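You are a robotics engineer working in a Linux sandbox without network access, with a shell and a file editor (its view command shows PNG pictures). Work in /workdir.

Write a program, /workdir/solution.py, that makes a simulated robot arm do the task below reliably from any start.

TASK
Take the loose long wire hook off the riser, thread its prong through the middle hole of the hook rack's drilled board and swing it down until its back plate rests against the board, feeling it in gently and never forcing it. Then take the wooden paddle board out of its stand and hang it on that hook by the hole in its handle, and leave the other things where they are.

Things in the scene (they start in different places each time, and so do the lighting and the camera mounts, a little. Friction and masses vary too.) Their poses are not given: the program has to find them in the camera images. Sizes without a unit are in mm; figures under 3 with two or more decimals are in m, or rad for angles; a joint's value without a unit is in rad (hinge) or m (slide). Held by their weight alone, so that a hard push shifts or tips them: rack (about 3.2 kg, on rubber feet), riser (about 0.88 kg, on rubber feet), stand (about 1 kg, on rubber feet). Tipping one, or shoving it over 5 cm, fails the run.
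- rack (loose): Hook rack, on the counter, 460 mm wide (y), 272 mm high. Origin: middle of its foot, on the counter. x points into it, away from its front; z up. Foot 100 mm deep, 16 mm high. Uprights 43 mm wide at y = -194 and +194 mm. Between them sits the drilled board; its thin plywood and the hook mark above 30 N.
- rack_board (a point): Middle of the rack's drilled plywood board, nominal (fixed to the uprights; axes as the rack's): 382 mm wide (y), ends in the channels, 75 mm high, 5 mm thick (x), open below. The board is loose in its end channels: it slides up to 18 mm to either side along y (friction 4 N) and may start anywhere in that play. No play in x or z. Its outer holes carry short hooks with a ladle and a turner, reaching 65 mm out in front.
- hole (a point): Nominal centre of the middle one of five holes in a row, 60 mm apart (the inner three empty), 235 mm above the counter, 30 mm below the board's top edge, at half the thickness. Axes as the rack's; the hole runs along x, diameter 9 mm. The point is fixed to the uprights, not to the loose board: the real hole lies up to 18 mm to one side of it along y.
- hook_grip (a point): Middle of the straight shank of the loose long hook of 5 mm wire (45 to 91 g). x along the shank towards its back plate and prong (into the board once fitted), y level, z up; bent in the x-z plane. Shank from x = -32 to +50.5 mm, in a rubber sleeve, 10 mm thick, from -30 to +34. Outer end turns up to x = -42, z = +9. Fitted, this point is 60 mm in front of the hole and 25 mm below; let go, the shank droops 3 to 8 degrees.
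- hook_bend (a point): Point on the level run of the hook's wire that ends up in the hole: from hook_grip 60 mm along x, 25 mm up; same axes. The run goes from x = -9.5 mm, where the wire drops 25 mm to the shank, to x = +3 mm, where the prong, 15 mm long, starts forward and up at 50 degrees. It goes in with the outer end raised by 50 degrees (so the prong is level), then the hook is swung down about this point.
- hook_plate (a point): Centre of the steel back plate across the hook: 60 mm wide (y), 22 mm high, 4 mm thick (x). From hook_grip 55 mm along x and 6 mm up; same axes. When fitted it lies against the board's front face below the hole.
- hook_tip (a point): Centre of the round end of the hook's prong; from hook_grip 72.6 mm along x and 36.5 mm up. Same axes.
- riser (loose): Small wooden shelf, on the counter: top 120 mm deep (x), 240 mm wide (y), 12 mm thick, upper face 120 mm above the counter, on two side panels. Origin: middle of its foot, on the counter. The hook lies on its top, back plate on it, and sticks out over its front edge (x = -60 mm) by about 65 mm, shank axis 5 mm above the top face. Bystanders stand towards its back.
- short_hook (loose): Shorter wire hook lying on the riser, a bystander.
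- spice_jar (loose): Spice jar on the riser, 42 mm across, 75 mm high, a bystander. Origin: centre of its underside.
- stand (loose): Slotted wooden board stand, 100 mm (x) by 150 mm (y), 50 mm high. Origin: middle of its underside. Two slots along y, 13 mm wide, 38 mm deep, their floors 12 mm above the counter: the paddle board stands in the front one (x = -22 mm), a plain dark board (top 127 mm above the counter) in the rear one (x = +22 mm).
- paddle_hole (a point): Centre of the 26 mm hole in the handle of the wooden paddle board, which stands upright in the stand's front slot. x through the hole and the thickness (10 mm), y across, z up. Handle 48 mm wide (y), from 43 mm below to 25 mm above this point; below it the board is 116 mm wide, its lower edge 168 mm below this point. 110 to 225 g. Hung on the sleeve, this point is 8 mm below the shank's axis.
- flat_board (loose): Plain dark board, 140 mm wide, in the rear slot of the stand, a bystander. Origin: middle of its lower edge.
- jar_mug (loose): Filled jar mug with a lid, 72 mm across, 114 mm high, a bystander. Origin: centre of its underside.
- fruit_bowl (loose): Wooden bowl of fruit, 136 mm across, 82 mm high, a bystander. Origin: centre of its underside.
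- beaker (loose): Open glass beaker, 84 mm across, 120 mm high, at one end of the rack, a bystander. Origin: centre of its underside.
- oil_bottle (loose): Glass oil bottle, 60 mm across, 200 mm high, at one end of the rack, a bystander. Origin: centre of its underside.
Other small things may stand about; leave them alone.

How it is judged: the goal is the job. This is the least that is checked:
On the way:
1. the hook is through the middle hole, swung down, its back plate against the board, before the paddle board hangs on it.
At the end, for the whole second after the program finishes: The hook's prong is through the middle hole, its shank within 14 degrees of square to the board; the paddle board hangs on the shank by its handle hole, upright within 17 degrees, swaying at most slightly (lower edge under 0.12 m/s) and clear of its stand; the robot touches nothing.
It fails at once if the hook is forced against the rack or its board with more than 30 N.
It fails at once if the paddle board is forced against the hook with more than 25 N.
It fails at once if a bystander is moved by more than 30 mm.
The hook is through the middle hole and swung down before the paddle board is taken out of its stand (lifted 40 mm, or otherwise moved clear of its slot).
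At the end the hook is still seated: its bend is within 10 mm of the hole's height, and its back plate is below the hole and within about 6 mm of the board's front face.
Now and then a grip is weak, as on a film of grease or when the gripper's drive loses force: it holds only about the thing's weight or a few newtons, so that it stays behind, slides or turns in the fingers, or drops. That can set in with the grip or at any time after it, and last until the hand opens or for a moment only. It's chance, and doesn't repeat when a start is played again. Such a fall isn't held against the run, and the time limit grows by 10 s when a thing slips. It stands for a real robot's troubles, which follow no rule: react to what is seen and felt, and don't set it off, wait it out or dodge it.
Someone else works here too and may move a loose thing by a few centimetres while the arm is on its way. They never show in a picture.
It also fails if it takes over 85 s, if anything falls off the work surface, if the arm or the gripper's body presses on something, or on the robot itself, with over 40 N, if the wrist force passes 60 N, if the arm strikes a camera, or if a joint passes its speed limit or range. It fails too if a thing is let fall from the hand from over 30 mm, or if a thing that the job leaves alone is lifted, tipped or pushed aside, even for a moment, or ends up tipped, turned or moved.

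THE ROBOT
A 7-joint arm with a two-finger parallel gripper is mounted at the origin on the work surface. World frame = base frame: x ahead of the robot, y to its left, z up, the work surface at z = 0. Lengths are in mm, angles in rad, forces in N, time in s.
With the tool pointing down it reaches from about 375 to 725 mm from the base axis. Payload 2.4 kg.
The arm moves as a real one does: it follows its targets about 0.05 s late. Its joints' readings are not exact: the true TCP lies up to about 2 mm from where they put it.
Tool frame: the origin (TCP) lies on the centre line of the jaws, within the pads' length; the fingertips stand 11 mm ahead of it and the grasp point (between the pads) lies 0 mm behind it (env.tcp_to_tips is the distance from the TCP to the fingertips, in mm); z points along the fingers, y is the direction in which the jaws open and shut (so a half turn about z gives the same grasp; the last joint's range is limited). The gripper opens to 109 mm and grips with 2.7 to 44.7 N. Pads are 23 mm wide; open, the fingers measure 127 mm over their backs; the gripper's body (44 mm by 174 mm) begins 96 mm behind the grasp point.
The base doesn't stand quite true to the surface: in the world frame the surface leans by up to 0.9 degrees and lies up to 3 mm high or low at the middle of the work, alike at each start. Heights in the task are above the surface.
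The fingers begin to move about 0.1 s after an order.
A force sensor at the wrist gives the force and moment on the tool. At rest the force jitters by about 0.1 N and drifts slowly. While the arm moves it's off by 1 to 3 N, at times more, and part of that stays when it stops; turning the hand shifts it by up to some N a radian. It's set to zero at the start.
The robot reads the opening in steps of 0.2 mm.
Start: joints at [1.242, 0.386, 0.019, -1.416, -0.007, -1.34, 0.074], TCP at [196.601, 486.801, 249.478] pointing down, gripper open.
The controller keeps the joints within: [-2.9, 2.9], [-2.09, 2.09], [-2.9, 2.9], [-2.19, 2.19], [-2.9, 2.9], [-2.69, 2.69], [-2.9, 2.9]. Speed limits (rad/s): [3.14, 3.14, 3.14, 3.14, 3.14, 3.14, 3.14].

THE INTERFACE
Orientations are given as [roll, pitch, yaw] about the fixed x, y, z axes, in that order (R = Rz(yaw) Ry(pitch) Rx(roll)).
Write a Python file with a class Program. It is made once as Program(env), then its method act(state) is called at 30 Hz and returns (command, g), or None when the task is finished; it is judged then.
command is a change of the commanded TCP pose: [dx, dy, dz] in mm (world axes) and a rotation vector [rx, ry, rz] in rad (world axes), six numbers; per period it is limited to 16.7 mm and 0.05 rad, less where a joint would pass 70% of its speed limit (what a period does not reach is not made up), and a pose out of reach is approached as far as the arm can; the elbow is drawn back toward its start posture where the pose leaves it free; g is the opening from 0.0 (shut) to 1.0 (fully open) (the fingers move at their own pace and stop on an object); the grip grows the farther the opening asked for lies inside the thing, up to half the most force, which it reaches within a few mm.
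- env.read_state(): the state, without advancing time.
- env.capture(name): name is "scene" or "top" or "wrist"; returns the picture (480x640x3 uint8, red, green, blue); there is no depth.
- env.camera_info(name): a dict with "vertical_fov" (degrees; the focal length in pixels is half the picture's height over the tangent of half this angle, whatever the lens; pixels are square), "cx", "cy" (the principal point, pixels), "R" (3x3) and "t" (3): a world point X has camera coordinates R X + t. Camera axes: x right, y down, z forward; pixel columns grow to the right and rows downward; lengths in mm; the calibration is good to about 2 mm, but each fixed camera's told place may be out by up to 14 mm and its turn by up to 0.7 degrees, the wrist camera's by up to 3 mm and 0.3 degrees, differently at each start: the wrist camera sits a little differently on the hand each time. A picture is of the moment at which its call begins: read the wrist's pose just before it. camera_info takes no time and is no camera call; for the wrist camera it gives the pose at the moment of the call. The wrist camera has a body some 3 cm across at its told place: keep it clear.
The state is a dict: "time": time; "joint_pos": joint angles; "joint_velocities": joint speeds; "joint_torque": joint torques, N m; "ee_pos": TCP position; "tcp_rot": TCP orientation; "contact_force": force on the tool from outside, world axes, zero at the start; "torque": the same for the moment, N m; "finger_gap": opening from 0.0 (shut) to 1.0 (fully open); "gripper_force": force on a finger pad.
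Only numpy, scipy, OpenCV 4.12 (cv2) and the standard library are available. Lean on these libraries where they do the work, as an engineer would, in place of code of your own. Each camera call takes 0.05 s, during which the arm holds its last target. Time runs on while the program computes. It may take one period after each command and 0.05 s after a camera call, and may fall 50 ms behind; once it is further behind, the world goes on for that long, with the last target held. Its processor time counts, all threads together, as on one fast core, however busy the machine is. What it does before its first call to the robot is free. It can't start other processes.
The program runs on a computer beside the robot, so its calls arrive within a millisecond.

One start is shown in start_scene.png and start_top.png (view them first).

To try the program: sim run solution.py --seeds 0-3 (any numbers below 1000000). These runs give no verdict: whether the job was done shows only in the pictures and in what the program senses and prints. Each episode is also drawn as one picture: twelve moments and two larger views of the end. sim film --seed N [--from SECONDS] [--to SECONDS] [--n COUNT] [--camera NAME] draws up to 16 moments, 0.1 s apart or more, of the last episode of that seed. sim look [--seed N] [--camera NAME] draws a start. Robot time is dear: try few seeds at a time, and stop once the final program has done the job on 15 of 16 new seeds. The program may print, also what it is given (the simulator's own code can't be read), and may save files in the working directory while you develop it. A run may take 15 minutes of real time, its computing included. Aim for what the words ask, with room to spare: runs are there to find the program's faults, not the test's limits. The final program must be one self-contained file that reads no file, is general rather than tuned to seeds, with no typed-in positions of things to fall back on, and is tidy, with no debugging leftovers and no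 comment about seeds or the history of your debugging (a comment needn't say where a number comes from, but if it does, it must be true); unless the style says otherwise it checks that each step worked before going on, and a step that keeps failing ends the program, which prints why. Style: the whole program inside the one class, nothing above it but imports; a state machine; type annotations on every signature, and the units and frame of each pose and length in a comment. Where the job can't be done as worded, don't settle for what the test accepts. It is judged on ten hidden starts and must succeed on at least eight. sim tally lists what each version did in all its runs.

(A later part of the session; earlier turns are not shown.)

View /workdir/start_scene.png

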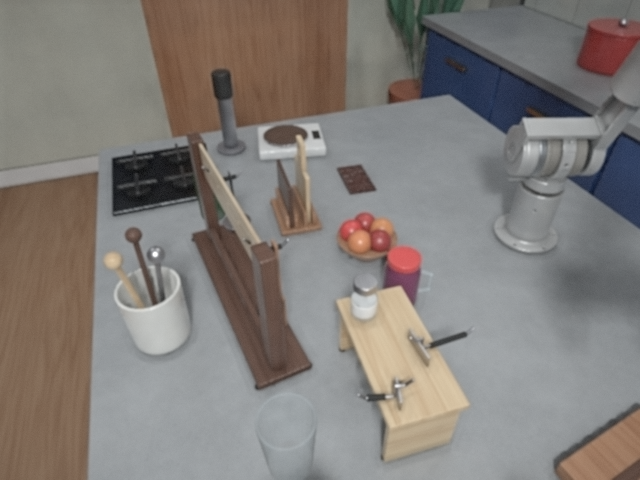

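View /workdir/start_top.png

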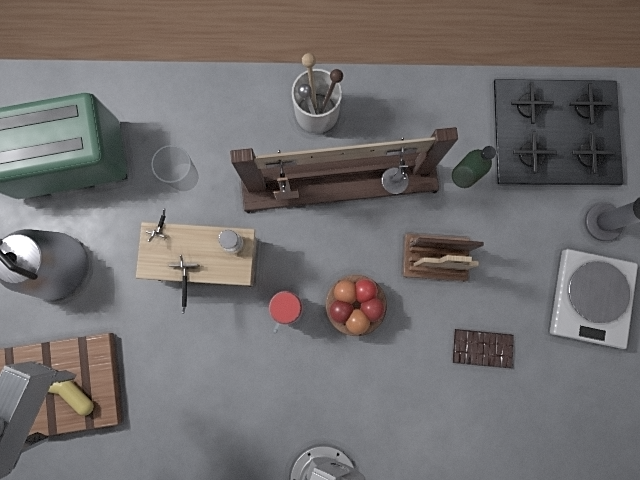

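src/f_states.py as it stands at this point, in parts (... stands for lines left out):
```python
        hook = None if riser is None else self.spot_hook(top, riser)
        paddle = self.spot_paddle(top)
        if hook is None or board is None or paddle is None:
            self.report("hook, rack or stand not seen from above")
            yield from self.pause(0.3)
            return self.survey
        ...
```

```bash
cd /workdir; cat > t5.py <<'E'
import pickle,glob,cv2,numpy as np
from solution import Program
np.set_printoptions(precision=2,suppress=True,linewidth=170)
P=Program.__new__(Program);P.eye_error=np.zeros(3)
V=[P.from_hand(P.make_view(*pickle.load(open(f,'rb'))[2])) for f in glob.glob('d/s_*')];V=[v._replace(hidden=v.hidden*0) for v in V]
for pe,pr,ff in ((10,-11.5,11.5),(8,-11.5,11.5),(8,-11.5,10.5),(8,-11,11),(8,-11.5,11)):
    P.PAD_END,P.PAD_REAR,P.FINGER_FRONT=pe,pr,ff
    R=[P.find(P.finger_model,v,np.eye(4),(5,5,4,0,0,0),(1,1,2,1,1,1),(4,4,4,1e-4,1e-4,1e-4)) for v in V];E=np.array([-r[0][:3,3] for r in R])
    print(pe,pr,ff,E.mean(0),E.std(0),E.min(0),E.max(0),np.mean([r[1] for r in R]),np.mean([P.match(P.finger_model,v,r[0],3)[3][30:34].mean() for v,r in zip(V,R)]))
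E
python3 t5.py
```

```text
10 -11.5 11.5 [-0.38 -0.56  2.07] [1.09 1.11 1.37] [-2.76 -2.   -0.41] [1.3  1.25 4.54] 0.9850335723446573 -0.8875
8 -11.5 11.5 [-0.49 -0.56 -0.17] [1.09 1.12 1.36] [-2.88 -2.02 -2.64] [1.17 1.25 2.23] 0.8828443970113501 -2.3
8 -11.5 10.5 [-0.44 -0.55 -0.02] [1.09 1.12 1.38] [-2.83 -2.02 -2.59] [1.27 1.26 2.43] 0.9773007732186028 -0.91875
8 -11 11 [ 0.06 -0.56 -0.02] [1.09 1.12 1.36] [-2.32 -2.02 -2.5 ] [1.77 1.27 2.32] 0.9747693516396205 -0.98125
8 -11.5 11 [-0.42 -0.56  0.01] [1.09 1.12 1.37] [-2.82 -2.02 -2.48] [1.25 1.26 2.41] 0.9414436568889549 -1.73125
```

```bash
cd /workdir; cat > t6.py <<'E'
import pickle,glob,cv2,numpy as np
from solution import Program
from viz import *
np.set_printoptions(precision=1,suppress=True,linewidth=170)
P=Program.__new__(Program);O=[]
def sleeve(eye):
    r=P.hook_model(eye);return r[r[:,0]<47]
def sleeve2(eye):
    r=P.hook_model(eye);return r[(r[:,0]<35)&(r[:,0]>-30.5)]
for key in (113089,142427,141213,58303,85191,79661,193409):
    log,pics,fits,e=pickle.load(open(f'd/r_{key}.pkl','rb'));P.eye_error=e-(0,0,2.05);print(key)
    b0=[x for x in fits if x[0] in('board_model','rack_model')][0][2];b0=P.pose((0,0,1.6))@b0
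    for k in sorted({x[1][-1] for x in fits if x[0]=='fitted_hook_model'}):
        v=P.make_view(*pics[k]);b,s=P.find(P.rack_model,v,P.level(b0),(9,9,0,0,0,.03),(3,3,1,1,1,.03),(20,20,.7,.005,.01,.1));heel=(57,0,-5);o=[]
        hung=P.level(b)@P.pose((-2.5,0,-31.7),pitch=-.096)@P.pose(np.negative(heel))
        for m in (P.fitted_hook_model,sleeve,sleeve2):
            h=P.fit(m,[v],hung,(.4,1.5,.4,.04,.025,.03),pivot=heel);o+=[ps(h)[4],P.place(h,(-42,0,9))[2]-b[2,3]]
        if k==max(x[1][-1] for x in fits if x[0]=='fitted_hook_model') or not len(O)%4: O.append(cv2.resize(crop(P,pics[k][1],P.hook_model,v,h,3,300,900),None,fx=.8,fy=.8)) if len(O)<16 else 0
        print('  ',k,P.place(np.linalg.inv(b),v.eye),np.array(o))
    k=len(pics)-1
    if [x for x in fits if x[0]=='paddle_model' and x[1][-1]==k and x[2][0,3]>100]:
        v=P.make_view(*pics[k]);p=P.find(P.paddle_model,v,fits[-1][2],(3,3,3,0,0,0),(1,1,1,1,1,1),(5,5,5,.02,.03,.1))[0];r=ps(np.linalg.inv(P.level(b))@p);print('   hung',r[:3],'droop',np.degrees((r[2]+8+27)/-(r[0]+2.5)))
grid(O,8)
E
python3 t6.py
```

View /workdir/m.png

```text
113089
   10 [-124.3  -12.9  205.8] [ -8.8 -33.5  -9.1 -34.   -9.1 -34.1]
   15 [-166.3  -11.9  223.9] [ -5.2 -27.3  -3.9 -24.8  -7.3 -30.8]
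   17 [-144.1  -12.7  157.2] [ -7.7 -32.3  -8.6 -33.4 -10.5 -36.6]
   hung [-57.7  -1.9 -39.7] droop -4.878444994773316
142427
   10 [-120.9   -1.5  202.6] [ -5.9 -28.1  -5.9 -28.   -6.2 -28.4]
   15 [-164.5    0.8  221.3] [ -4.9 -26.2  -5.6 -27.5  -4.  -24.5]
   17 [-140.5    1.4  161. ] [ -4.7 -26.2  -5.1 -26.6  -5.1 -26.6]
   hung [-57.3   8.4 -41.5] droop -6.796032241515239
141213
   10 [-121.6  -15.   208.3] [ -8.5 -32.8  -8.4 -32.7  -8.9 -33.5]
   15 [-165.1  -13.9  228. ] [ -3.9 -24.5  -6.4 -29.4  -8.3 -32.6]
   17 [-141.2  -12.7  166. ] [ -4.1 -25.2  -9.7 -35.3 -10.5 -36.5]
   hung [-58.2  -2.  -40.1] droop -5.246112666368401
58303
   12 [-95.6 -12.5 196.6] [ -7.1 -30.1  -7.2 -30.3  -7.8 -31.6]
   19 [-156.2   34.2  224.7] [ -3.7 -24.6  -4.3 -25.5  -8.6 -33. ]
   21 [-137.7  -10.8  156.5] [ -3.5 -24.4 -10.9 -37.4 -11.4 -38.2]
   23 [-128.5   -8.2  129.9] [ -5.8 -28.3 -11.4 -38.3 -11.4 -38.1]
   hung [-57.3   0.4 -41.2] droop -6.48236921498377
85191
   12 [-97.6 -12.7 199.4] [ -6.8 -30.3  -9.1 -33.9  -9.1 -33.8]
   18 [-154.8  -56.3  226.1] [ -5.3 -27.3  -7.9 -31.9  -8.7 -33.4]
   20 [-139.7   -9.7  170.4] [ -4.7 -26.4  -8.7 -33.8 -10.4 -36.4]
   22 [-128.7  -10.5  142.9] [ -6.1 -28.6 -10.5 -36.8 -10.8 -37.1]
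   hung [-58.6   0.2 -41.6] droop -6.740679942715569
79661
   12 [-93.4  -8.9 197.3] [ -8.4 -33.2  -9.  -33.7  -9.6 -34.7]
   18 [-156.1   35.   225.4] [ -9.3 -34.8  -4.1 -24.9  -9.1 -34.1]
   20 [-143.4   -8.2  172.4] [ -7.1 -30.2  -8.2 -32.3 -10.3 -36.2]
   22 [-133.1   -9.   147.4] [ -8.8 -33.7 -10.9 -37.6 -11.2 -37.8]
193409
   12 [-98.8 -12.4 201. ] [ -6.6 -29.7  -8.3 -32.4  -8.  -32. ]
   19 [-159.1   32.1  226.8] [ -5.6 -28.1  -4.4 -25.7  -8.8 -33.5]
   21 [-145.   -10.7  171.7] [ -4.4 -26.1  -5.3 -27.  -10.1 -35.9]
   23 [-136.2  -11.2  145.3] [ -5.1 -27.   -6.3 -28.6  -8.8 -33.4]
   hung [-59.2  -1.  -41.9] droop -6.972502268787794
```

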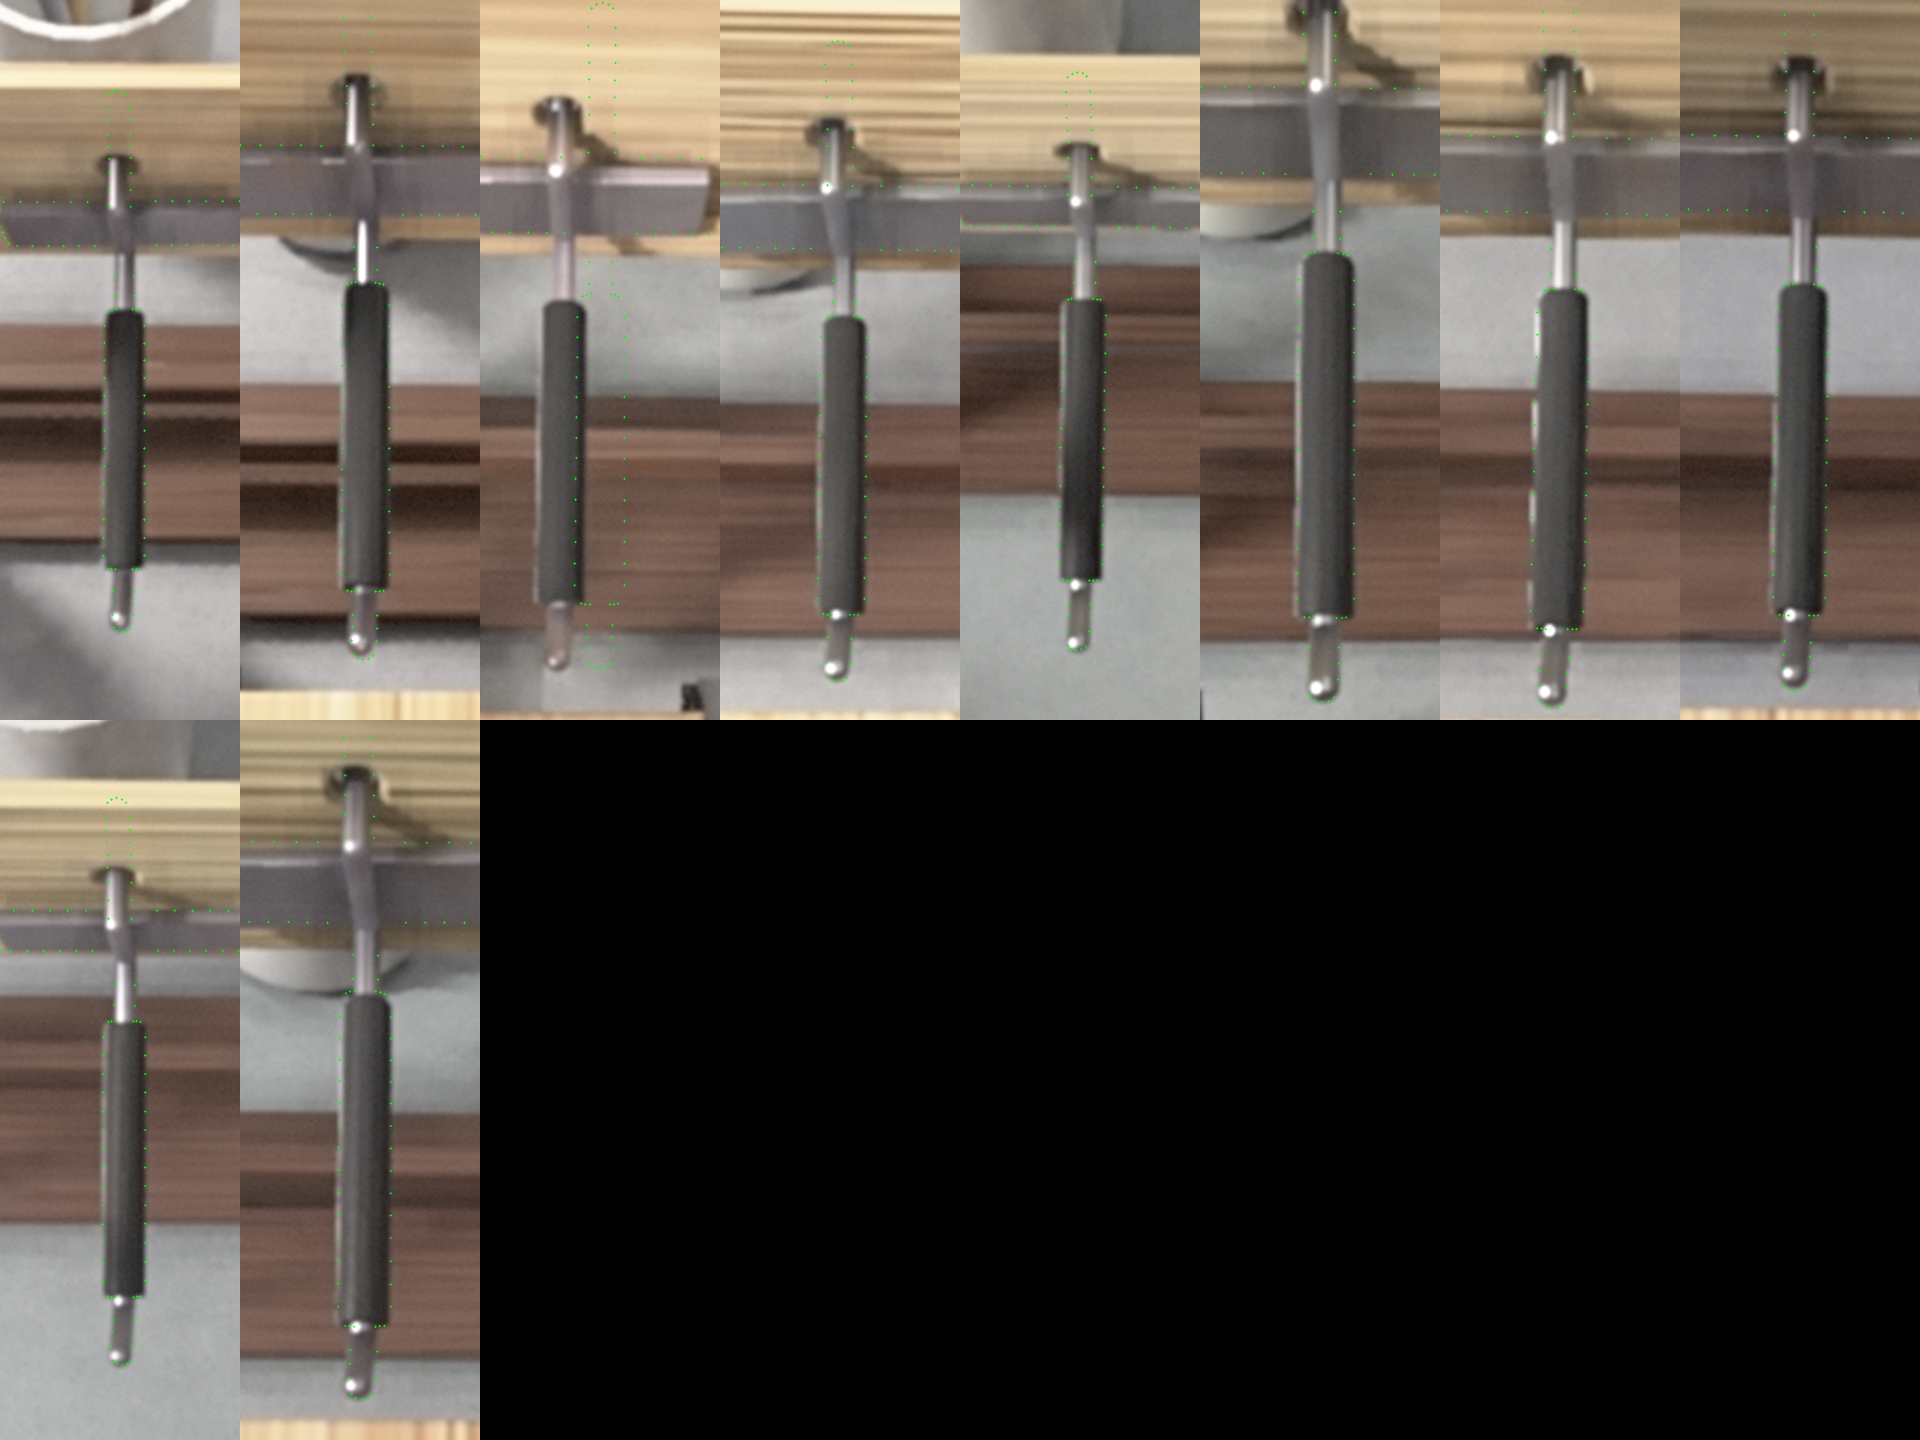

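```bash
cd /workdir; cat > src/b_const.py <<'E'

    # Hook frame, mm: the wire's ends, its corner at the prong, the back plate's lower edge.
    TIP, OUTER_END, CORNER, HEEL = (72.6, 0, 36.5), (-42, 0, 9), (63, 0, 25), (57, 0, -5)
    HOOK_REST = (-79, 0, 5)  # where hook_grip is put back, from the middle of the riser's top, mm
    PADDLE_GRIP = (2, 0, -16)  # TCP in the paddle's frame, mm
    GRIP_TILT = 30 * DEG  # of the hand, from straight down towards the rack
    FIRM = 15  # pad force below which a grip counts as weak
    # Tool frame, mm: full opening, and edges of the fingers that the wrist camera sees.
    OPENING, PAD_END, PAD_REAR, FINGER_FRONT = 109.0, 8.0, -11.3, 10.5
    # The arm, mm: shoulder (world), wrist centre (tool frame), usable distance between the two.
    SHOULDER, WRIST, SPAN = (0, 0, 226), (0, 0, -328), (398, 790)
    WORK_AREA = (250, 800, -500, 500)  # world x0, x1, y0, y1, mm
    YAWS = np.radians(np.arange(-24, 25, 2))  # headings at which things are looked for
    TRAVEL_HEIGHT = 280  # world z of the empty hand on long moves, mm
    PERIOD = 1 / 30
    MAX_TRIES = 6  # entries into one state

    # ------------------------------------------------------------------ state machine

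    def __init__(self, env: Any) -> None:
        cv2.setNumThreads(1)
        self.env = env
        self.state = env.read_state()
        self.home = self.tool_pose(self.state)  # TCP pose that leaves the top camera a clear view
        self.goal = self.home  # where the TCP is meant to be
        self.recent_goals = deque([self.goal] * 2, maxlen=2)
        self.opening = 1.0
        self.forces = deque([np.zeros(3)] * 2, maxlen=6)  # latest wrist forces, world axes
        # The force sensor's reading without contact is offset + tool rotation @ turning.
        self.bias_offset, self.bias_turning = np.zeros(3), np.zeros(3)
        self.eye_error = np.zeros(3)  # true minus told place of the wrist camera, tool frame, mm
        self.riser = self.hook = self.board = self.paddle = np.eye(4)  # latest known poses
        self.front_view: Optional[Program.View] = None  # of the board, before threading
        self.hook_fitted = False
        self.held = np.eye(4)  # pose of the thing in the fingers, tool frame
        self.faltered = False  # the grip has been weak since the held thing was last measured
        self.slips = 0  # seen since the fingers closed
        self.visits: Counter = Counter()
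        self.machine = self.run()

    def act(self, state: dict) -> Optional[tuple[np.ndarray, float]]:
        self.state = state
        self.forces.append(np.asarray(state["contact_force"]))
        self.faltered = self.faltered or self.grip_is_weak()
        command = next(self.machine, None)
        return None if command is None else (command, self.opening)

    def run(self) -> Step:
        """Each state is a method that acts, checks the result and returns the next state."""
        state = self.calibrate
        while state is not None:
            self.visits[state] += 1
            if self.visits[state] > self.MAX_TRIES:
                self.report(f"giving up: {state.__name__} keeps failing")
                return
            state = yield from state()

    def report(self, text: str) -> None:
        print(f"{self.state['time']:5.1f} s: {text}")

    def failed(self, why: str, state: Optional[State]) -> Optional[State]:
        """Say what went wrong and hand on the state that deals with it; None ends the program."""
        self.report(f"{why}; {'next: ' + state.__name__ if state else 'giving up'}")
        return state
E
cat > src/f_states.py <<'E'

    # ------------------------------------------------------------------ states: finding things

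    def calibrate(self) -> Step:
        """Find the wrist camera's true place on the hand from its picture of the open fingers."""
        view = self.from_hand(self.look())
        view = view._replace(hidden=np.zeros_like(view.hidden))
        fingers, support = self.find(self.finger_model, view, np.eye(4), (5, 5, 4, 0, 0, 0),
                                     (1, 1, 2, 1, 1, 1), (4, 4, 4, 1e-4, 1e-4, 1e-4))
        yield from self.pause(self.PERIOD)
        if support < 0.6:
            return self.failed("fingers not seen; using the camera's told place", self.survey)
        self.eye_error = -fingers[:3, 3]
        return self.survey

    def survey(self) -> Step:
        """Find the things roughly with the top camera."""
        if self.visits[self.survey] > 3:
            return self.failed("what is needed next is nowhere to be picked up", None)
        if self.distance(self.goal, self.home) > 1:
            self.opening = 1.0
            yield from self.travel(self.home)
        top = self.look("top")
        paddle = self.spot_paddle(top)
        if paddle is None:
            return self.failed("stand not seen", self.survey)
        self.paddle = paddle
        if self.hook_fitted:
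            return self.view_paddle
        riser, board = self.spot_riser(top), self.spot_board(top)
        hook = None if riser is None else self.spot_hook(top, riser)
        if hook is None or board is None:
            return self.failed("rack not seen" if board is None else "no hook on the riser", self.survey)
        self.riser, self.hook, self.board = riser, hook, board
        return self.view_hook

    # ------------------------------------------------------------------ states: the hook

    def view_hook(self) -> Step:
        """Look at the hook and the riser from close above."""
        self.opening = 1.0
        yield from self.travel(self.hand_at(self.hook, (12, 0, 80), self.GRIP_TILT))
        yield from self.settle(1.5)
        view = self.look()
        hook = self.locate(self.hook_model, view, self.hook, 0.25, 0.006)
        if hook is None:
            return self.failed("hook not found on the riser", self.survey)
        riser = self.pose((0, 0, hook[2, 3] - 5 - self.riser[2, 3])) @ self.riser
        riser = self.locate(self.riser_model, view, riser, 0.12, 0.006)
        if riser is None:
            return self.failed("riser not found", self.survey)
        self.hook, self.riser = hook, riser
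        return self.pick_hook

    def pick_hook(self) -> Step:
        """Grip the sleeve deeply where it overhangs the riser and lift the hook a little."""
        on_riser = self.twist(self.riser, self.hook)
        edge = -60 - on_riser[0]  # the riser's front edge along the shank, mm
        overhangs = edge > 8
        grip, tilt = ((min(edge - 23, 0), 0, -12), self.GRIP_TILT) if overhangs else ((15, 0, 6), 0)
        hook = yield from self.descend(self.hook_model, self.hook, grip, tilt, 34, 0.006)
        if hook is None:
            return self.failed("hook is not where it was", self.view_hook)
        self.hook = hook
        yield from self.grip(hook)
        if not 8 < self.gap() < 12:
            yield from self.let_go(45, 60)
            return self.failed("missed the sleeve", self.view_hook)
        yield from self.move(self.pose((0, 0, 20)) @ self.goal, speed=100, watch=True)
        yield from self.pause(0.1)
        if not overhangs:
            return self.failed("hook lies too far onto the riser", self.return_hook)
        if not self.hook_is_usable() or self.slips:
            return self.failed("hook slipped on lifting", self.return_hook)
        return self.carry_hook

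    def carry_hook(self) -> Step:
        """Take the hook to the rack, clear of the things on the riser, and find the holes."""
        front = self.hand_at(self.board, (-135, 20, 0), 38 * self.DEG)
        stops, aside = [front], self.goal[1, 3] - front[1, 3]
        if abs(aside) > 100:
            up, across = self.goal.copy(), self.goal.copy()
            up[2, 3] = front[2, 3]
            across[:3, 3] = max(up[0, 3], front[0, 3] - 70), front[1, 3] + 0.2 * aside, front[2, 3]
            stops = [up, across, front]
        arrived = yield from self.move(*stops, watch=True)
        yield from self.settle(1.0 if arrived else 5)
        if not self.hook_is_usable():
            return self.failed("hook is slipping", self.return_hook)
        if not arrived:
            return self.carry_hook
        self.front_view = self.look()
        board = self.locate(self.rack_model, self.front_view, self.board, 0.12, 0.01)
        if board is None:
            rough = self.spot_board(self.look("top"))
            self.board = self.board if rough is None else rough
            return self.failed("holes not found", self.carry_hook)
        self.board = board
        return self.thread_hook

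    def thread_hook(self) -> Step:
        """Raise the outer end, check the board's distance from there and feel the prong in."""
        def start(offset: Sequence[float]) -> np.ndarray:
            return board @ self.pose(offset) @ self.hook_in_hole(raised, 20) @ np.linalg.inv(self.held)

        level_zero = self.tare()
        board, raised = self.level(self.board), 50 * self.DEG
        while raised > 35 * self.DEG and self.span(start((20, 0, 0))) > self.SPAN[1]:
            raised -= self.DEG
        arrived = yield from self.move(start((-14, 0, 0)), limit=10, watch=True)
        yield from self.settle(1.0 if arrived else 5)
        if not arrived or self.slipped(self.hook_model):
            return self.failed("hook disturbed before the hole", self.back_off_hook)
        view = self.look()
        board = self.fit(self.board_model, [self.front_view, view], board, (3, 3, 3, 0.005, 0.01, 0.03))
        if self.support(self.board_model, view, board) < 0.3:
            return self.failed("rack is not where it was", self.back_off_hook)
        self.board = board = self.level(board)
        for dz in ((0, 3.5, -3.5), (0, 6, -6))[(self.visits[self.thread_hook] - 1) % 2]:
            yield from self.move(start((0, 0, dz)))
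            yield from self.settle(0.5)
            self.tare(level_zero)
            done = yield from self.feel(board, lambda u: self.hook_in_hole(raised, 20 * (1 - u)),
                                        2.2, (0, 1, 1), 5)
            if done > 0.75:
                return self.swing_hook
            yield from self.move(board @ self.pose((-8, 0, 0)) @ np.linalg.inv(board) @ self.goal)
            if self.faltered:
                break
        return self.failed("prong did not go in", self.back_off_hook)

    def swing_hook(self) -> Step:
        """Swing the hook down about its bend until the back plate touches the board."""
        if self.faltered:
            self.slipped(self.hook_model)
        raised = self.hook_on_board()[4]
        done = yield from self.feel(self.board, lambda u: self.hook_in_hole(raised * (1 - u)),
                                    max(4 * raised, 0.5), (1, 1, 1), 8, patience=30)
        if done > 0.8:
            yield from self.feel(self.board, lambda u: self.pose((6 * u, 0, 0)) @ self.hook_in_hole(0),
                                 1.2, (0, 1, 0), 3, patience=3)
        self.slipped(self.hook_model)
        where = self.hook_on_board()
        if self.gap() < 3:
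            return self.release_hook
        if np.linalg.norm(where[:3] - (3, 0, -1)) > 10 or where[4] > 0.4:
            return self.failed("hook did not seat", self.withdraw_hook)
        return self.release_hook

    def release_hook(self) -> Step:
        """Let go and see, from the front and from the side, how the hook hangs."""
        yield from self.let_go(45, 30)
        self.opening, views = 1.0, []
        for aside in (0, np.sign(self.paddle[1, 3] - self.board[1, 3]) * 90):
            yield from self.move(self.hand_at(self.board, (-125, aside, 35), self.GRIP_TILT), speed=250)
            yield from self.settle(1.5)
            views.append(self.look())
        hook = self.fitted_hook(views)
        if hook is None:
            return self.failed("hook is not in the middle hole", self.survey)
        self.hook, self.hook_fitted = hook, True
        self.report("hook fitted")
        return self.view_paddle

    def withdraw_hook(self) -> Step:
        """Go back along the swing and draw the prong out, should it be in the hole."""
        now, raised = self.hook_on_board()[4], 40 * self.DEG
        if now < raised:
            yield from self.feel(self.board, lambda u: self.hook_in_hole(now + (raised - now) * u),
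                                 2, (1, 1, 1), 8)
        yield from self.feel(self.board, lambda u: self.hook_in_hole(raised, 22 * u), 1.2, (0, 1, 1), 8)
        return self.back_off_hook

    def back_off_hook(self) -> Step:
        """Move away from the board and decide whether the grip will do for another try."""
        yield from self.move(self.pose(-45 * self.board[:3, 0]) @ self.goal, speed=200, limit=10)
        if not self.hook_is_usable():
            return self.failed("hook is slipping", self.return_hook)
        return self.carry_hook

    def return_hook(self) -> Step:
        """Lay the hook back on the riser's edge for a fresh grip.

        It may hang plate down, so the hand comes in on an arc about the prong's tip, which
        turns the hook level again as it lands.
        """
        def arc(height: float) -> np.ndarray:
            return self.pose((81 - np.sqrt(81 ** 2 - min(height, 72) ** 2), 0, height))

        if self.gap() < 3:
            yield from self.let_go(self.OPENING, 40)
            return self.failed("hook dropped", self.view_hook)
        aside = np.clip(self.twist(self.riser, self.hook)[1], -25, 25)
        rest = self.level(self.riser @ self.pose(np.add(self.HOOK_REST, (0, aside, 0))))
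        deep = self.held[2, 3] < 2 or self.slips
        hand = self.hand_at(rest, (-3, 0, -11), self.GRIP_TILT) if deep else rest @ np.linalg.inv(self.held)
        hand = np.linalg.inv(rest) @ hand
        height = self.goal[2, 3] - (rest @ hand)[2, 3]
        if height > 30:
            height, over = 100, rest @ arc(110) @ hand
            across = over.copy()
            across[:3, 3] = self.goal[0, 3], self.goal[1, 3], max(self.goal[2, 3], over[2, 3])
            across[0, 3] = max(min(across[0, 3], self.board[0, 3] - 170), over[0, 3])
            across[:3, :3] = self.hand_at(self.level(across), (0, 0, 0), self.GRIP_TILT)[:3, :3]
            yield from self.move(across, over)
        yield from self.move(rest @ arc(height) @ hand, speed=150)
        self.tare()
        self.held = np.linalg.inv(hand)
        yield from self.feel(rest, lambda u: arc(height * (1 - u) ** 2), 0.6 + height / 50, (0, 0, 0), 12)
        yield from self.let_go(40, 60)
        self.hook = rest
        return self.view_hook

    # ------------------------------------------------------------------ states: the paddle board

    def view_paddle(self) -> Step:
        """Look at the paddle board from above and a little before it."""
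        self.opening = 1.0
        yield from self.travel(self.hand_at(self.paddle, (-35, 0, 75), self.GRIP_TILT))
        yield from self.settle(1.5)
        paddle = self.locate(self.paddle_model, self.look(), self.paddle, 0.25, 0.03)
        if paddle is None:
            return self.failed("paddle board not found in its stand", self.survey)
        self.paddle = paddle
        return self.pick_paddle

    def pick_paddle(self) -> Step:
        """Grip the handle by its edges, which leaves the hole free."""
        paddle = yield from self.descend(self.paddle_model, self.paddle, self.PADDLE_GRIP,
                                         self.GRIP_TILT, self.OPENING, 0.03)
        if paddle is None:
            return self.failed("paddle board is not where it was", self.view_paddle)
        self.paddle = paddle
        yield from self.grip(paddle)
        if not 44 < self.gap() < 52:
            yield from self.let_go(self.OPENING, 60)
            return self.failed("missed the handle", self.view_paddle)
        return self.carry_paddle

    def carry_paddle(self) -> Step:
        """Lift the paddle board just clear of its stand and bring it before the hook.

        If the way is free it is carried low, so that it lands on the counter still between the
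        fingers should it slide.
        """
        slot, to_tool = self.level(self.paddle), np.linalg.inv(self.held)
        here = self.twist(slot, self.goal @ self.held)
        end, stops = self.before_hook(45), [self.goal @ self.held]
        if abs(here[1]) < 150:
            lifted = yield from self.move(slot @ self.pose((here[0], here[1], 46)) @ to_tool,
                                          speed=120, limit=10, watch=True)
            yield from self.pause(0.1)
            if not lifted or self.slipped(self.paddle_model):
                return self.failed("paddle board slipped on lifting", self.regrip_paddle)
            stops = [slot @ self.pose((10, np.sign(self.twist(slot, end)[1]) * 155, 46))]
        stops.append(end)
        if not self.way_is_free(*stops):
            stops = [self.pose((0, 0, slot[2, 3] + 125 - stop[2, 3])) @ stop
                     for stop in [self.goal @ self.held] + stops]
        arrived = yield from self.move(*[stop @ to_tool for stop in stops], speed=280, limit=8, watch=True)
        yield from self.settle(1.5 if arrived else 5)
        if self.slipped(self.paddle_model):
            return self.failed("paddle board is slipping", self.regrip_paddle)
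        return self.aim_paddle if arrived else self.carry_paddle

    def aim_paddle(self) -> Step:
        """Find the hook again, as the rack may have been moved, and line the hole up with it."""
        for standoff, reach in ((14, 54), (9, 15)):
            hook, support = self.find(self.fitted_hook_model, self.look(), self.hook,
                                      (reach, reach, 0, 0, 0, 0.08), (3, 3, 1, 1, 1, 0.04),
                                      (10, 10, 0.3, 0.01, 0.003, 0.05), self.level(self.hook))
            if support < 0.45:
                yield from self.move(self.pose((0, 0, 60)) @ self.before_hook(45) @ np.linalg.inv(self.held))
                yield from self.settle(1.5)
                return self.failed("fitted hook not seen", self.aim_paddle)
            self.hook = hook
            target = self.before_hook(standoff) @ np.linalg.inv(self.held)
            over = self.pose((0, 0, max(self.goal[2, 3] - target[2, 3], 0))) @ target
            stops = [over, target] if self.distance(over, target) > 20 else [target]
            arrived = yield from self.move(*stops, speed=150, limit=6, watch=True)
            yield from self.settle(0.8)
            if self.slipped(self.paddle_model):
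                return self.failed("paddle board is slipping", self.regrip_paddle)
            if not arrived:
                return self.aim_paddle
        return self.thread_paddle

    def thread_paddle(self) -> Step:
        """Feel the hole over the hook's raised end, along the sleeve and down onto it."""
        def along(x: float) -> np.ndarray:
            """The upright paddle board at x on the shank (mm), in the levelled hook's frame."""
            return self.pose(self.place(droop, (x, 0, np.interp(x, (-47, -36, -25), (8, 2.5, 1)))))

        frame, dz = self.level(self.hook), 0
        droop = np.linalg.inv(frame) @ self.hook
        for _ in range(3):
            yield from self.move(frame @ self.pose((0, 0, dz)) @ along(-57) @ np.linalg.inv(self.held))
            self.tare()
            done = yield from self.feel(frame, lambda u: along(59 * u - 57), 2.8, (0, 1, 1), 5)
            x = 59 * done - 57
            if x > -22 or self.gap() < 40:
                yield from self.feel(frame, lambda u: self.pose((0, 0, -20 * u)), 1.7, (0, 1, 0), 2.5, patience=3)
                return self.release_paddle
            yield from self.feel(frame, lambda u: along(x - (x + 60) * u), 0.8, (0, 1, 1), 8)
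            if self.slipped(self.paddle_model):
                return self.failed("paddle board slipped at the hook", self.regrip_paddle)
            # Too low, it meets the wire's end; too high, it gets as far as the sleeve's end.
            dz += 5 if x < -42 else -4
        yield from self.move(self.before_hook(45) @ np.linalg.inv(self.held))
        yield from self.settle(1.5)
        return self.failed("hole did not go over the hook", self.aim_paddle)

    def release_paddle(self) -> Step:
        """Let go, stand back and see that the paddle board hangs on the shank."""
        paddle = self.goal @ self.held
        yield from self.let_go(85, 30)
        self.opening = 1.0
        yield from self.move(self.hand_at(self.hook, (-45, 0, 55), self.GRIP_TILT), speed=200)
        for _ in range(3):
            yield from self.pause(0.5)
            seen = self.locate(self.paddle_model, self.look(), paddle, 0.25, 0.05)
            if seen is not None:
                x, y, z = self.twist(self.hook, seen)[:3]
                if -38 < x < 50 and abs(y) < 10 and abs(z + 8) < 10:
                    self.report("done: the paddle board hangs on the hook")
                    return None
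        return self.failed("paddle board is not on the hook", None)

    def regrip_paddle(self) -> Step:
        """Stand the paddle board on what is below it and take a fresh grip before it can tip."""
        if self.gap() < 40:
            yield from self.let_go(self.OPENING, 60)
            return self.failed("paddle board dropped", self.view_paddle)
        here = self.level(self.goal @ self.held)
        if abs(self.twist(self.level(self.paddle), here)[1]) > 150:
            yield from self.move(here @ np.linalg.inv(self.held))
        self.tare()
        drop = self.goal[2, 3] - (self.paddle[2, 3] - 12 + self.PADDLE_GRIP[2]) + 2
        yield from self.feel(np.eye(4), lambda u: self.pose((0, 0, -drop * u)), 0.3 + drop / 35,
                             (0, 0, 0), 4, patience=3)
        self.slipped(self.paddle_model)
        paddle = self.goal @ self.held
        self.opening = 58 / self.OPENING
        for _ in range(10):
            yield from self.pause(self.PERIOD)
            if self.gap() > 49:
                break
        yield from self.grip(paddle)
        self.slipped(self.paddle_model)
        if self.gap() < 40:
            return self.regrip_paddle
        return self.carry_paddle

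    # ------------------------------------------------------------------ gripping

    def descend(self, model: Model, thing: np.ndarray, grip: Sequence[float], tilt: float,
                gap: float, lean: float) -> Step:
        """Lower the fingers, gap mm apart, to a grip point (mm, the thing's frame), measuring on
        the way. Returns the thing's pose, or None, with the hand above it, if it has been moved.
        """
        for height in (50, 0):
            target = self.hand_at(thing, np.add(grip, (0, 0, height)), tilt)
            self.opening = 1.0 if height else gap / self.OPENING
            arrived = yield from self.move(target, speed=200 if height else 100, limit=7)
            yield from self.settle(1.5 if height else 0.6)
            seen = self.locate(model, self.look(), thing, 0.25, lean)
            if not arrived or seen is None or self.distance(seen, thing) > 8:
                yield from self.move(self.pose((0, 0, 55 - height)) @ self.goal, speed=150)
                return None
            thing = seen
        yield from self.move(self.hand_at(thing, grip, tilt), limit=7)
        return thing

    def grip(self, thing: np.ndarray) -> Step:
        """Close the fingers on a thing at a pose, which centres it between them."""
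        yield from self.set_gap(0)
        self.held = np.linalg.inv(self.tool_pose(self.state)) @ thing
        self.held[1, 3] = 0
        self.faltered, self.slips = False, 0

    def let_go(self, gap: float, rise: float) -> Step:
        """Open to a gap and lift the hand straight up (both mm)."""
        yield from self.set_gap(gap)
        yield from self.move(self.pose((0, 0, rise)) @ self.goal, speed=200)

    def grip_is_weak(self) -> bool:
        return self.state["gripper_force"] < self.FIRM

    def slipped(self, model: Model) -> bool:
        """Measure the held thing again. True if it has slid or turned, or the grip is weak."""
        view = self.from_hand(self.look())
        faltered, self.faltered = self.faltered, False
        firm = self.fit(model, [view], self.held, (0.5, 1, 0.2, 0.03, 0.004, 0.02))
        firm_support = self.support(model, view, firm)
        loose, support = firm, 0.0
        for turn in (0, 0.5) if model == self.hook_model else (0,):
            if support < 0.8:
                reach = (14, 0, 12, 0, 0.25, 0) if model == self.hook_model else (10, 0, 42, 0, 0.2, 0)
                found = self.find(model, view, self.held @ self.pose(pitch=turn), reach,
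                                  (2, 1, 3, 1, 0.05, 1), (4, 1, 3, 0.03, 0.08, 0.02))
                loose, support = max((loose, support), found, key=lambda f: f[1])
        if self.gap() < 3 or max(support, firm_support) < 0.55:
            self.slips += 2
            return True
        moved = np.linalg.norm(self.twist(self.held, loose) * (1, 0, 1, 0, 60, 0)) > 3
        moved = bool(moved and support > firm_support + (0 if faltered else 0.15))
        self.held = loose if moved else firm
        self.slips += moved
        return moved or self.grip_is_weak()

    def hook_is_usable(self) -> bool:
        """Whether the hook, measured anew, is held firmly and in a way that lets it be fitted."""
        self.slipped(self.hook_model)
        origin, shank = self.held[:3, 3], self.held[:3, 0]
        along = -origin[0] / max(shank[0], 0.1)  # where the shank crosses the pads' middle, mm
        deep = -26 < along < 20 and origin[2] + along * shank[2] < 2
        seat = self.level(self.board) @ self.hook_in_hole(0) @ np.linalg.inv(self.held)
        return bool(self.slips < 2 and not self.grip_is_weak() and deep and self.span(seat) > self.SPAN[0])

    # ------------------------------------------------------------------ poses of the task

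    def hook_in_hole(self, raised: float, back: float = 0) -> np.ndarray:
        """The hook's pose in the board's frame, with its outer end raised by an angle.

        The corner moves in as the hook comes down, which leaves the wire the most room in the
        hole; back (mm) draws the hook out along its prong.
        """
        corner = self.pose((3 - 8 * raised, 0, -0.7), pitch=raised)
        prong = self.unit(np.subtract(self.TIP, self.CORNER))
        return corner @ self.pose(-back * prong - self.CORNER)

    def hook_on_board(self) -> np.ndarray:
        """Twist from the board's frame to the held hook's corner."""
        return self.twist(self.board, self.goal @ self.held @ self.pose(self.CORNER))

    def before_hook(self, standoff: float) -> np.ndarray:
        """The upright paddle board's pose with its hole standoff mm before the hook's end."""
        end = self.pose(self.place(self.hook, (-47, 0, 8)), self.yaw_of(self.hook))
        return end @ self.pose((-standoff, 0, 0))

    def hand_at(self, thing: np.ndarray, at: Sequence[float], tilt: float) -> np.ndarray:
        """The TCP pose at a point (mm, a thing's levelled frame), pointing down with a tilt
        towards the thing's x, or with less tilt if that would fold the arm too far.
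        """
        while True:
            tool = self.level(thing) @ self.pose(at, pitch=-tilt, roll=np.pi)
            if tilt <= 0 or self.span(tool) > self.SPAN[0]:
                return tool
            tilt -= self.DEG

    def span(self, tool: np.ndarray) -> float:
        """Distance from shoulder to wrist centre (mm) with the TCP at a pose."""
        return float(np.linalg.norm(self.place(tool, self.WRIST) - self.SHOULDER))
E
python3 - <<'E'
from ed import *
s=open('src/e_motion.py').read()
s=between(s,"    def locate(","    # ------------------------------------------------------------------ motion","")
s=s.lstrip('\n');s='\n'+s
s=rep(s,"def settle(self, tolerance: float = 0.5)","def settle(self, tolerance: float)")
s=between(s,"    def move(","        legs, start, begin",'''    def move(self, *stops: np.ndarray, speed: float = 350, limit: float = 15,
             watch: bool = False) -> Step:
        """Move through TCP poses, rounding the corners, at a peak speed in mm/s.

        Returns False if it ends early: it backs off when the force changes by more than the
        limit, and with watch it brakes when the grip falters.
        """
''')
s=between(s,"        for now in np.arange(self.PERIOD, begin","            goal = start.copy()",'''        now, pace = 0.0, 1.0
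        while now < begin:
            if watch and self.faltered:
                pace -= 0.12
                if pace <= 0:
                    return False
            now += pace * self.PERIOD
''')
s=between(s,"    def travel(","    def set_gap",'''    def travel(self, target: np.ndarray) -> Step:
        """Take the empty hand to a pose; if far, over everything and in an arc round the base."""
        stops = []
        if self.distance(self.goal, target) > 120:
            stops = [self.goal.copy(), target.copy()]
            for stop in stops:
                stop[2, 3] = max(stop[2, 3], self.TRAVEL_HEIGHT)
        if self.distance(self.goal, target) > 450:
            middle = stops[0] @ self.shift(self.twist(*stops) / 2)
            middle[:2, 3] *= max(1, 470 / np.linalg.norm(middle[:2, 3]))
            stops.insert(1, middle)
        return (yield from self.move(*stops, target))

''')
s=between(s,"    def span(","    def tare(","")
s=rep(s,"    def tare(self, other: Optional[tuple[np.ndarray, np.ndarray]] = None) -> tuple[np.ndarray, np.ndarray]:","    def tare(self, other: Optional[tuple] = None) -> tuple[np.ndarray, np.ndarray]:")
s=between(s,"    def feel(",None,'''    def feel(self, frame: np.ndarray, path: Callable[[float], np.ndarray], seconds: float,
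             soft: Sequence[int], limit: float, patience: int = 12) -> Step:
        """Lead the held thing from where it is along path(0..1), its poses in a frame.

        It gives way to contact along the frame's soft axes, slows as the force nears the limit
        and stops after some periods there. Returns how far along the path it got.
        """
        tool = np.linalg.inv(frame) @ self.goal
        offset = (tool @ self.held)[:3, 3] - path(0)[:3, 3]
        to_tool = np.linalg.inv(self.pose(offset) @ path(0)) @ tool
        done, stuck, give = 0.0, 0, np.zeros(3)
        while done < 1 and stuck < patience and self.gap() > 3:
            force = self.contact(frame)
            size = np.linalg.norm(force)
            push = self.unit(force) * max(size - 1.2, 0)
            give = np.clip(give + soft * np.clip(0.05 * push, -0.3, 0.3), -8, 8)
            pace = np.clip(1.6 * (1 - size / limit), -1, 1)
            stuck = stuck + 1 if pace < 0.3 else max(stuck - 1, 0)
            done = np.clip(done + pace * self.PERIOD / seconds, 0, 1)
            yield self.send(frame @ self.pose(offset + give) @ path(done) @ to_tool)
        return done
''')
open('src/e_motion.py','w').write(s)

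s=open('src/d_find.py').read()
s='''
    # ------------------------------------------------------------------ finding things

    def locate(self, model: Model, view: View, near: np.ndarray, turn: float,
               lean: float) -> Optional[np.ndarray]:
        """Find a standing thing near a pose, within +-turn in yaw and about lean in pitch."""
        found, support = self.find(model, view, self.level(near), (54, 54, 0, 0, 0, turn),
                                   (3, 3, 1, 1, 1, turn / 4), (20, 20, 3, 0.01, lean, 0.2))
        return found if support > 0.58 else None

    def fitted_hook(self, views: Sequence[View]) -> Optional[np.ndarray]:
        """The pose of the hook if it hangs in the board's middle hole with its plate on the board."""
        board = self.locate(self.rack_model, views[0], self.board, 0.12, 0.01)
        self.board = self.level(self.board if board is None else board)
        hung = self.board @ self.pose((-2.5, 0, -32), pitch=-0.1) @ self.pose(np.negative(self.HEEL))
        hook = self.fit(self.fitted_hook_model, views, hung, (1, 2, 1, 0.04, 0.025, 0.03), self.HEEL)
        seen = np.mean([self.support(self.fitted_hook_model, view, hook) for view in views]) > 0.5
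        return hook if seen and np.linalg.norm(self.twist(hung, hook)[3:]) < 0.17 else None

    def way_is_free(self, start: np.ndarray, end: np.ndarray) -> bool:
        """Whether the top camera shows bare counter where the paddle board passes between two poses."""
        top, swept = self.look("top"), []
        for pose, x, y, z in product((start, end), (-12, 12), (-64, 64), (30, 85)):
            swept.append([*self.place(pose, (x, y, 0))[:2], z])
        zone = np.zeros(top.hidden.shape, np.uint8)
        cv2.fillConvexPoly(zone, cv2.convexHull(np.int32(self.project(top.proj, np.array(swept)))), 1)
        return np.count_nonzero(np.hypot(*self.tint(top))[zone > 0] > 0.2) < 25

    @staticmethod
    def tint(view: View) -> np.ndarray:
        """Yellowness and redness per pixel, apart from brightness and the colour of the light."""
        tint = view.feat[..., 1:] / (view.feat[..., :1] + 0.15)
        return np.moveaxis(tint - np.median(tint[::8, ::8], axis=(0, 1)), -1, 0)
'''+s
s=rep(s,"    @staticmethod\n    def wood_maps(view: View)","    def wood_maps(self, view: View)")
s=rep(s,"""        tint = view.feat[..., 1:] / (view.feat[..., :1] + 0.15)
        yellow, red = np.moveaxis(tint - np.median(tint[::8, ::8], axis=(0, 1)), -1, 0)
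""","        yellow, red = self.tint(view)\n")
open('src/d_find.py','w').write(s)

s=open('src/c_vision.py').read()
s=rep(s,"    @staticmethod\n    def unit(",'''    def level(self, pose: np.ndarray) -> np.ndarray:
        return self.pose(pose[:3, 3], self.yaw_of(pose))

    @staticmethod
    def distance(a: np.ndarray, b: np.ndarray) -> float:
        return float(np.linalg.norm(a[:3, 3] - b[:3, 3]))

    @staticmethod
    def unit(''')
s=rep(s,"    def paddle_model(",'''    def riser_model(self, eye: np.ndarray) -> np.ndarray:
        """The rim of the riser's top, about the middle of that top."""
        return np.vstack([edge for s in (-1, 1) for edge in (
            self.line((60 * s, -118, 0), (60 * s, 118, 0), (s, 0, 0), 24, self.LIGHT_WOOD),
            self.line((-58, 120 * s, 0), (58, 120 * s, 0), (0, s, 0), 16, self.LIGHT_WOOD))])

    def paddle_model(''')
s=rep(s,"prior: Optional[np.ndarray] = None, pivot:","pivot:")
s=rep(s,"""        spread is the standard deviation of the twist from the prior pose (by default the start),
        which turns about a pivot (mm, the thing's frame).""","""        spread is the standard deviation of the twist from the given pose, turning about a pivot
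        (mm, the thing's frame).""")
s=rep(s,"""        prior = (pose if prior is None else prior) @ centre
        x = self.twist(prior, pose @ centre) / spread
""","""        prior, x = pose @ centre, np.zeros(6)
""")
s=between(s,"    def search(","        rows, _, normal = self.outline",'''    def search(self, model: Model, view: View, pose: np.ndarray, reach: Sequence[float],
               step: Sequence[float], frame: np.ndarray) -> list[np.ndarray]:
        """The best few distinct poses on a grid of twists (+-reach, by step) of a frame that
        carries the given pose along.
        """
        axes = [np.arange(-round(r / s), round(r / s) + 1) for r, s in zip(reach, step)]
        grid = np.stack(np.meshgrid(*axes), -1).reshape(-1, 6)
        poses = frame @ self.shift(grid * step) @ (np.linalg.inv(frame) @ pose)
''')
s=rep(s,"range(keep)","range(4)");s=rep(s,"best.append((poses[k], float(scores[k])))","best.append(poses[k])")
s=rep(s,"""spread: Sequence[float]) -> tuple[np.ndarray, float]:""","""spread: Sequence[float],
             frame: Optional[np.ndarray] = None) -> tuple[np.ndarray, float]:""")
s=rep(s,"starts = [pose] + [start for start, _ in self.search(model, view, pose, reach, step, 4)]","starts = [pose] + self.search(model, view, pose, reach, step, pose if frame is None else frame)")
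open('src/c_vision.py','w').write(s)
s=open('src/a_head.py').read()
s=rep(s,"import deque","import Counter, deque")
s=rep(s,"    Step = Generator[np.ndarray, None, Any]\n","    Step = Generator[np.ndarray, None, Any]\n    State = Callable[[], Step]\n")
open('src/a_head.py','w').write(s)
s=open('src/z_debug.py').read()
s=between(s,"    def locate(","    def act",'''    def locate(s, m, *a, **k):
        r=super().locate(m,*a,**k)
        s.dbg(f'{m.__name__} {ps(r)} sup={s.sup:.2f}'); return r
    def dbg(s,t):
        s.lines.append(f"{s.state['time']:5.1f} {t}")
    def report(s,t):
        super().report(t); s.dbg('** '+t)
    def fitted_hook(s,v):
        r=super().fitted_hook(v); h=s.fits[-1][2]; s.note(s.fitted_hook_model,v[0],h)
        s.dbg(f'fitted {ps(r)} sup={[round(s.support(s.fitted_hook_model,x,h),2) for x in v]}'); return r
    def way_is_free(s,*a):
        r=super().way_is_free(*a); s.dbg(f'free {r}'); return r
    def before_hook(s,d):
        s.dbg(f'hook {ps(s.hook)} {s.sup:.2f}'); return super().before_hook(d)
    def slipped(s, m):
        r=super().slipped(m); s.note(m,s.lv,s.held)
        s.dbg(f'held {ps(s.held)} slip={r} sup={s.support(m,s.lv,s.held):.2f}/{s.sup:.2f} gap={s.gap():.1f} gf={s.state["gripper_force"]:.1f}'); return r
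    def feel(s, frame, path, *a, **k):
        s.phase='feel'; s.fr=frame; s.pk=0; p0=(np.linalg.inv(frame)@s.goal@s.held)[:3,3]-path(0)[:3,3]
        r=yield from super().feel(frame,path,*a,**k); s.phase=''
        give=(np.linalg.inv(frame)@s.goal@s.held)[:3,3]-path(r)[:3,3]-p0; s.summary.append(f'{r:.2f}/{s.pk:.1f}N/({give[1]:.1f},{give[2]:.1f})')
        s.dbg(f'feel done={r:.2f} give={give} peak={s.pk:.1f} F={s.contact(frame)} frame={ps(frame)[[0,1,2,5]]}'); return r
''')
s=rep(s,"s.phase=''\n        print('key', s.key)","s.phase=''; s.lines=[]; s.summary=[]; s.weak=[]\n        print('key', s.key)")
s=rep(s,"        if r is None or","""        if s.opening==0 and st['gripper_force']<15 and len(s.log)>1 and s.log[-2][0]['gripper_force']>=15: s.weak.append(round(st['time'],1))
        if r is None: print('feel',*s.summary,'weak at',s.weak); open(f'd/l_{s.key}.txt','w').write('\\n'.join(s.lines)+'\\n')
        if r is None or""")
open('src/z_debug.py','w').write(s)
E
sh build.sh; python3 -c "import dev"; sim run dev.py --seeds 7-9 | grep -v drawn; cat d/l_67224.txt
```

```text
seed 7: ran (49.58 s, 1.09 s of it while the program computed)
  peaks (forces smoothed over 0.04 s; joint_speed as a share of its limit): {'wrist_N': 6.84, 'joint_speed': 0.65}
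  printed:
    key 67224
     13.5 s: rack is not where it was; next: back_off_hook
     29.6 s: hook fitted
     35.5 s: paddle board slipped on lifting; next: regrip_paddle
     48.2 s: done: the paddle board hangs on the hook
    feel 1.00/2.3N/(-0.1,0.8) 1.00/3.3N/(0.0,0.5) 0.28/4.9N/(0.1,0.0) 1.00/1.7N/(0.0,0.0) 1.00/0.8N/(0.0,0.0) 0.45/2.6N/(-0.0,0.0) weak at [35.1]
seed 8: ran (42.41 s, 1.07 s of it while the program computed)
  peaks (forces smoothed over 0.04 s; joint_speed as a share of its limit): {'wrist_N': 5.41, 'joint_speed': 0.59}
  printed:
    key 274148
     25.2 s: hook fitted
     41.0 s: done: the paddle board hangs on the hook
    feel 1.00/3.2N/(0.1,0.7) 1.00/3.5N/(-0.2,0.6) 0.13/3.5N/(-0.0,0.0) 1.00/0.7N/(0.0,0.0) 0.37/2.7N/(-0.0,0.0) weak at []
seed 9: ran (42.88 s, 0.98 s of it while the program computed)
  peaks (forces smoothed over 0.04 s; joint_speed as a share of its limit): {'wrist_N': 5.27, 'joint_speed': 0.57}
  printed:
    key 261878
     25.1 s: hook fitted
     41.5 s: done: the paddle board hangs on the hook
    feel 1.00/1.8N/(0.0,0.3) 1.00/3.6N/(-0.2,0.5) 0.15/3.2N/(0.0,0.0) 1.00/0.6N/(0.0,-0.0) 0.54/2.8N/(0.0,-0.0) weak at []
3 run
  3.7 hook_model [403.3 260.6 124.   -0.   -0.    8.7] sup=0.92
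  3.7 riser_model [485.  264.5 117.3   0.3   0.6   5. ] sup=0.85
  4.6 hook_model [403.4 260.4 124.3  -0.1  -0.    8.6] sup=0.94
  6.2 hook_model [403.8 260.4 124.9  -0.2   0.    8.6] sup=0.91
  7.5 held [   6.1   -0.2  -10.2 -180.   -24.9    0.1] slip=False sup=0.93/0.93 gap=8.9 gf=22.3
 10.7 held [  6.1  -0.6 -10.2 179.4 -24.9   0.6] slip=False sup=0.75/0.80 gap=8.9 gf=22.3
 10.7 rack_model [666.9  26.3 232.5  -0.2   0.5  -4.4] sup=0.82
 13.5 held [   6.5   -0.4  -10.1 -179.4  -24.9   -0. ] slip=False sup=0.82/0.82 gap=8.9 gf=22.3
 13.5 ** rack is not where it was; next: back_off_hook
 14.3 held [   6.4   -0.2  -10.1 -179.   -24.8   -0.3] slip=False sup=0.79/0.82 gap=8.9 gf=22.3
 16.4 held [   6.1   -0.5  -10.2 -180.   -24.8    0.2] slip=False sup=0.78/0.79 gap=8.9 gf=22.3
 16.4 rack_model [667.   26.2 233.   -0.3   0.3  -4.4] sup=0.84
 19.2 held [   6.4   -0.4  -10.1 -179.2  -24.8   -0.1] slip=False sup=0.82/0.81 gap=8.9 gf=22.3
 22.1 feel done=1.00 give=[ 0.   -0.06  0.84] peak=2.3 F=[-0.16 -0.24  0.72] frame=[667.   26.1 232.8  -3.9]
 25.4 feel done=1.00 give=[-0.01  0.02  0.47] peak=3.3 F=[ 0.19 -0.4   0.25] frame=[667.   26.1 232.8  -3.9]
 26.0 feel done=0.28 give=[-0.    0.09  0.  ] peak=4.9 F=[-5.45  0.89 -0.07] frame=[667.   26.1 232.8  -3.9]
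 26.0 held [  6.3  -0.3 -10.3 179.1 -24.7   0.5] slip=False sup=0.76/0.71 gap=8.9 gf=22.4
 29.6 rack_model [666.7  27.  233.1  -0.2   0.9  -4.2] sup=0.80
 29.6 fitted [606.7  29.9 199.1  -0.5  -7.5  -4.2] sup=[0.87, 0.71]
 29.6 ** hook fitted
 32.0 paddle_model [ 475.2 -281.3  182.     0.3    1.1   -4.1] sup=1.00
 32.9 paddle_model [ 475.4 -281.3  179.8    0.4    1.    -4. ] sup=0.83
 34.1 paddle_model [ 475.4 -281.7  181.5    0.1    0.8   -3.8] sup=0.98
 35.0 hook [606.7  29.9 199.1  -0.5  -7.5  -4.2] 0.98
 35.5 ** paddle board slipped on lifting; next: regrip_paddle
 36.4 feel done=1.00 give=[0. 0. 0.] peak=1.7 F=[-0.49 -0.42  1.69] frame=[0. 0. 0. 0.]
 36.4 held [  19.8   -0.4  -22.3 -179.9  -34.2    0.4] slip=True sup=0.99/0.99 gap=48.1 gf=5.1
 37.0 held [ 23.5  -0.3 -21.5 179.9 -35.6   0.6] slip=True sup=0.98/0.98 gap=47.7 gf=22.5
 37.0 hook [606.7  29.9 199.1  -0.5  -7.5  -4.2] 0.98
 37.8 held [ 24.9  -0.4 -20.2 179.4 -35.8   0.7] slip=False sup=0.85/0.99 gap=47.7 gf=23.4
 37.8 free True
 40.4 held [ 24.9  -0.5 -20.  179.5 -35.8   0.6] slip=False sup=0.86/0.95 gap=47.7 gf=23.4
 40.4 hook [609.2  28.4 198.9  -0.6  -7.4  -3.8] 0.74
 41.2 held [ 25.   -0.4 -20.  179.7 -35.9   0.6] slip=False sup=0.85/0.92 gap=47.7 gf=23.5
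 41.2 hook [606.4  28.9 198.8  -0.3  -7.4  -4.4] 0.80
 41.8 held [ 25.   -0.4 -20.1 179.6 -35.9   0.6] slip=False sup=0.85/0.89 gap=47.7 gf=23.5
 44.9 feel done=1.00 give=[-0.  0.  0.] peak=0.8 F=[0.01 0.25 0.22] frame=[606.4  28.9 198.8  -4.4]
 45.8 feel done=0.45 give=[-0. -0.  0.] peak=2.6 F=[-0.76  0.23  2.57] frame=[606.4  28.9 198.8  -4.4]
 48.2 paddle_model [607.4  29.4 192.5   0.2  -1.8  -4.4] sup=0.98
 48.2 ** done: the paddle board hangs on the hook
```

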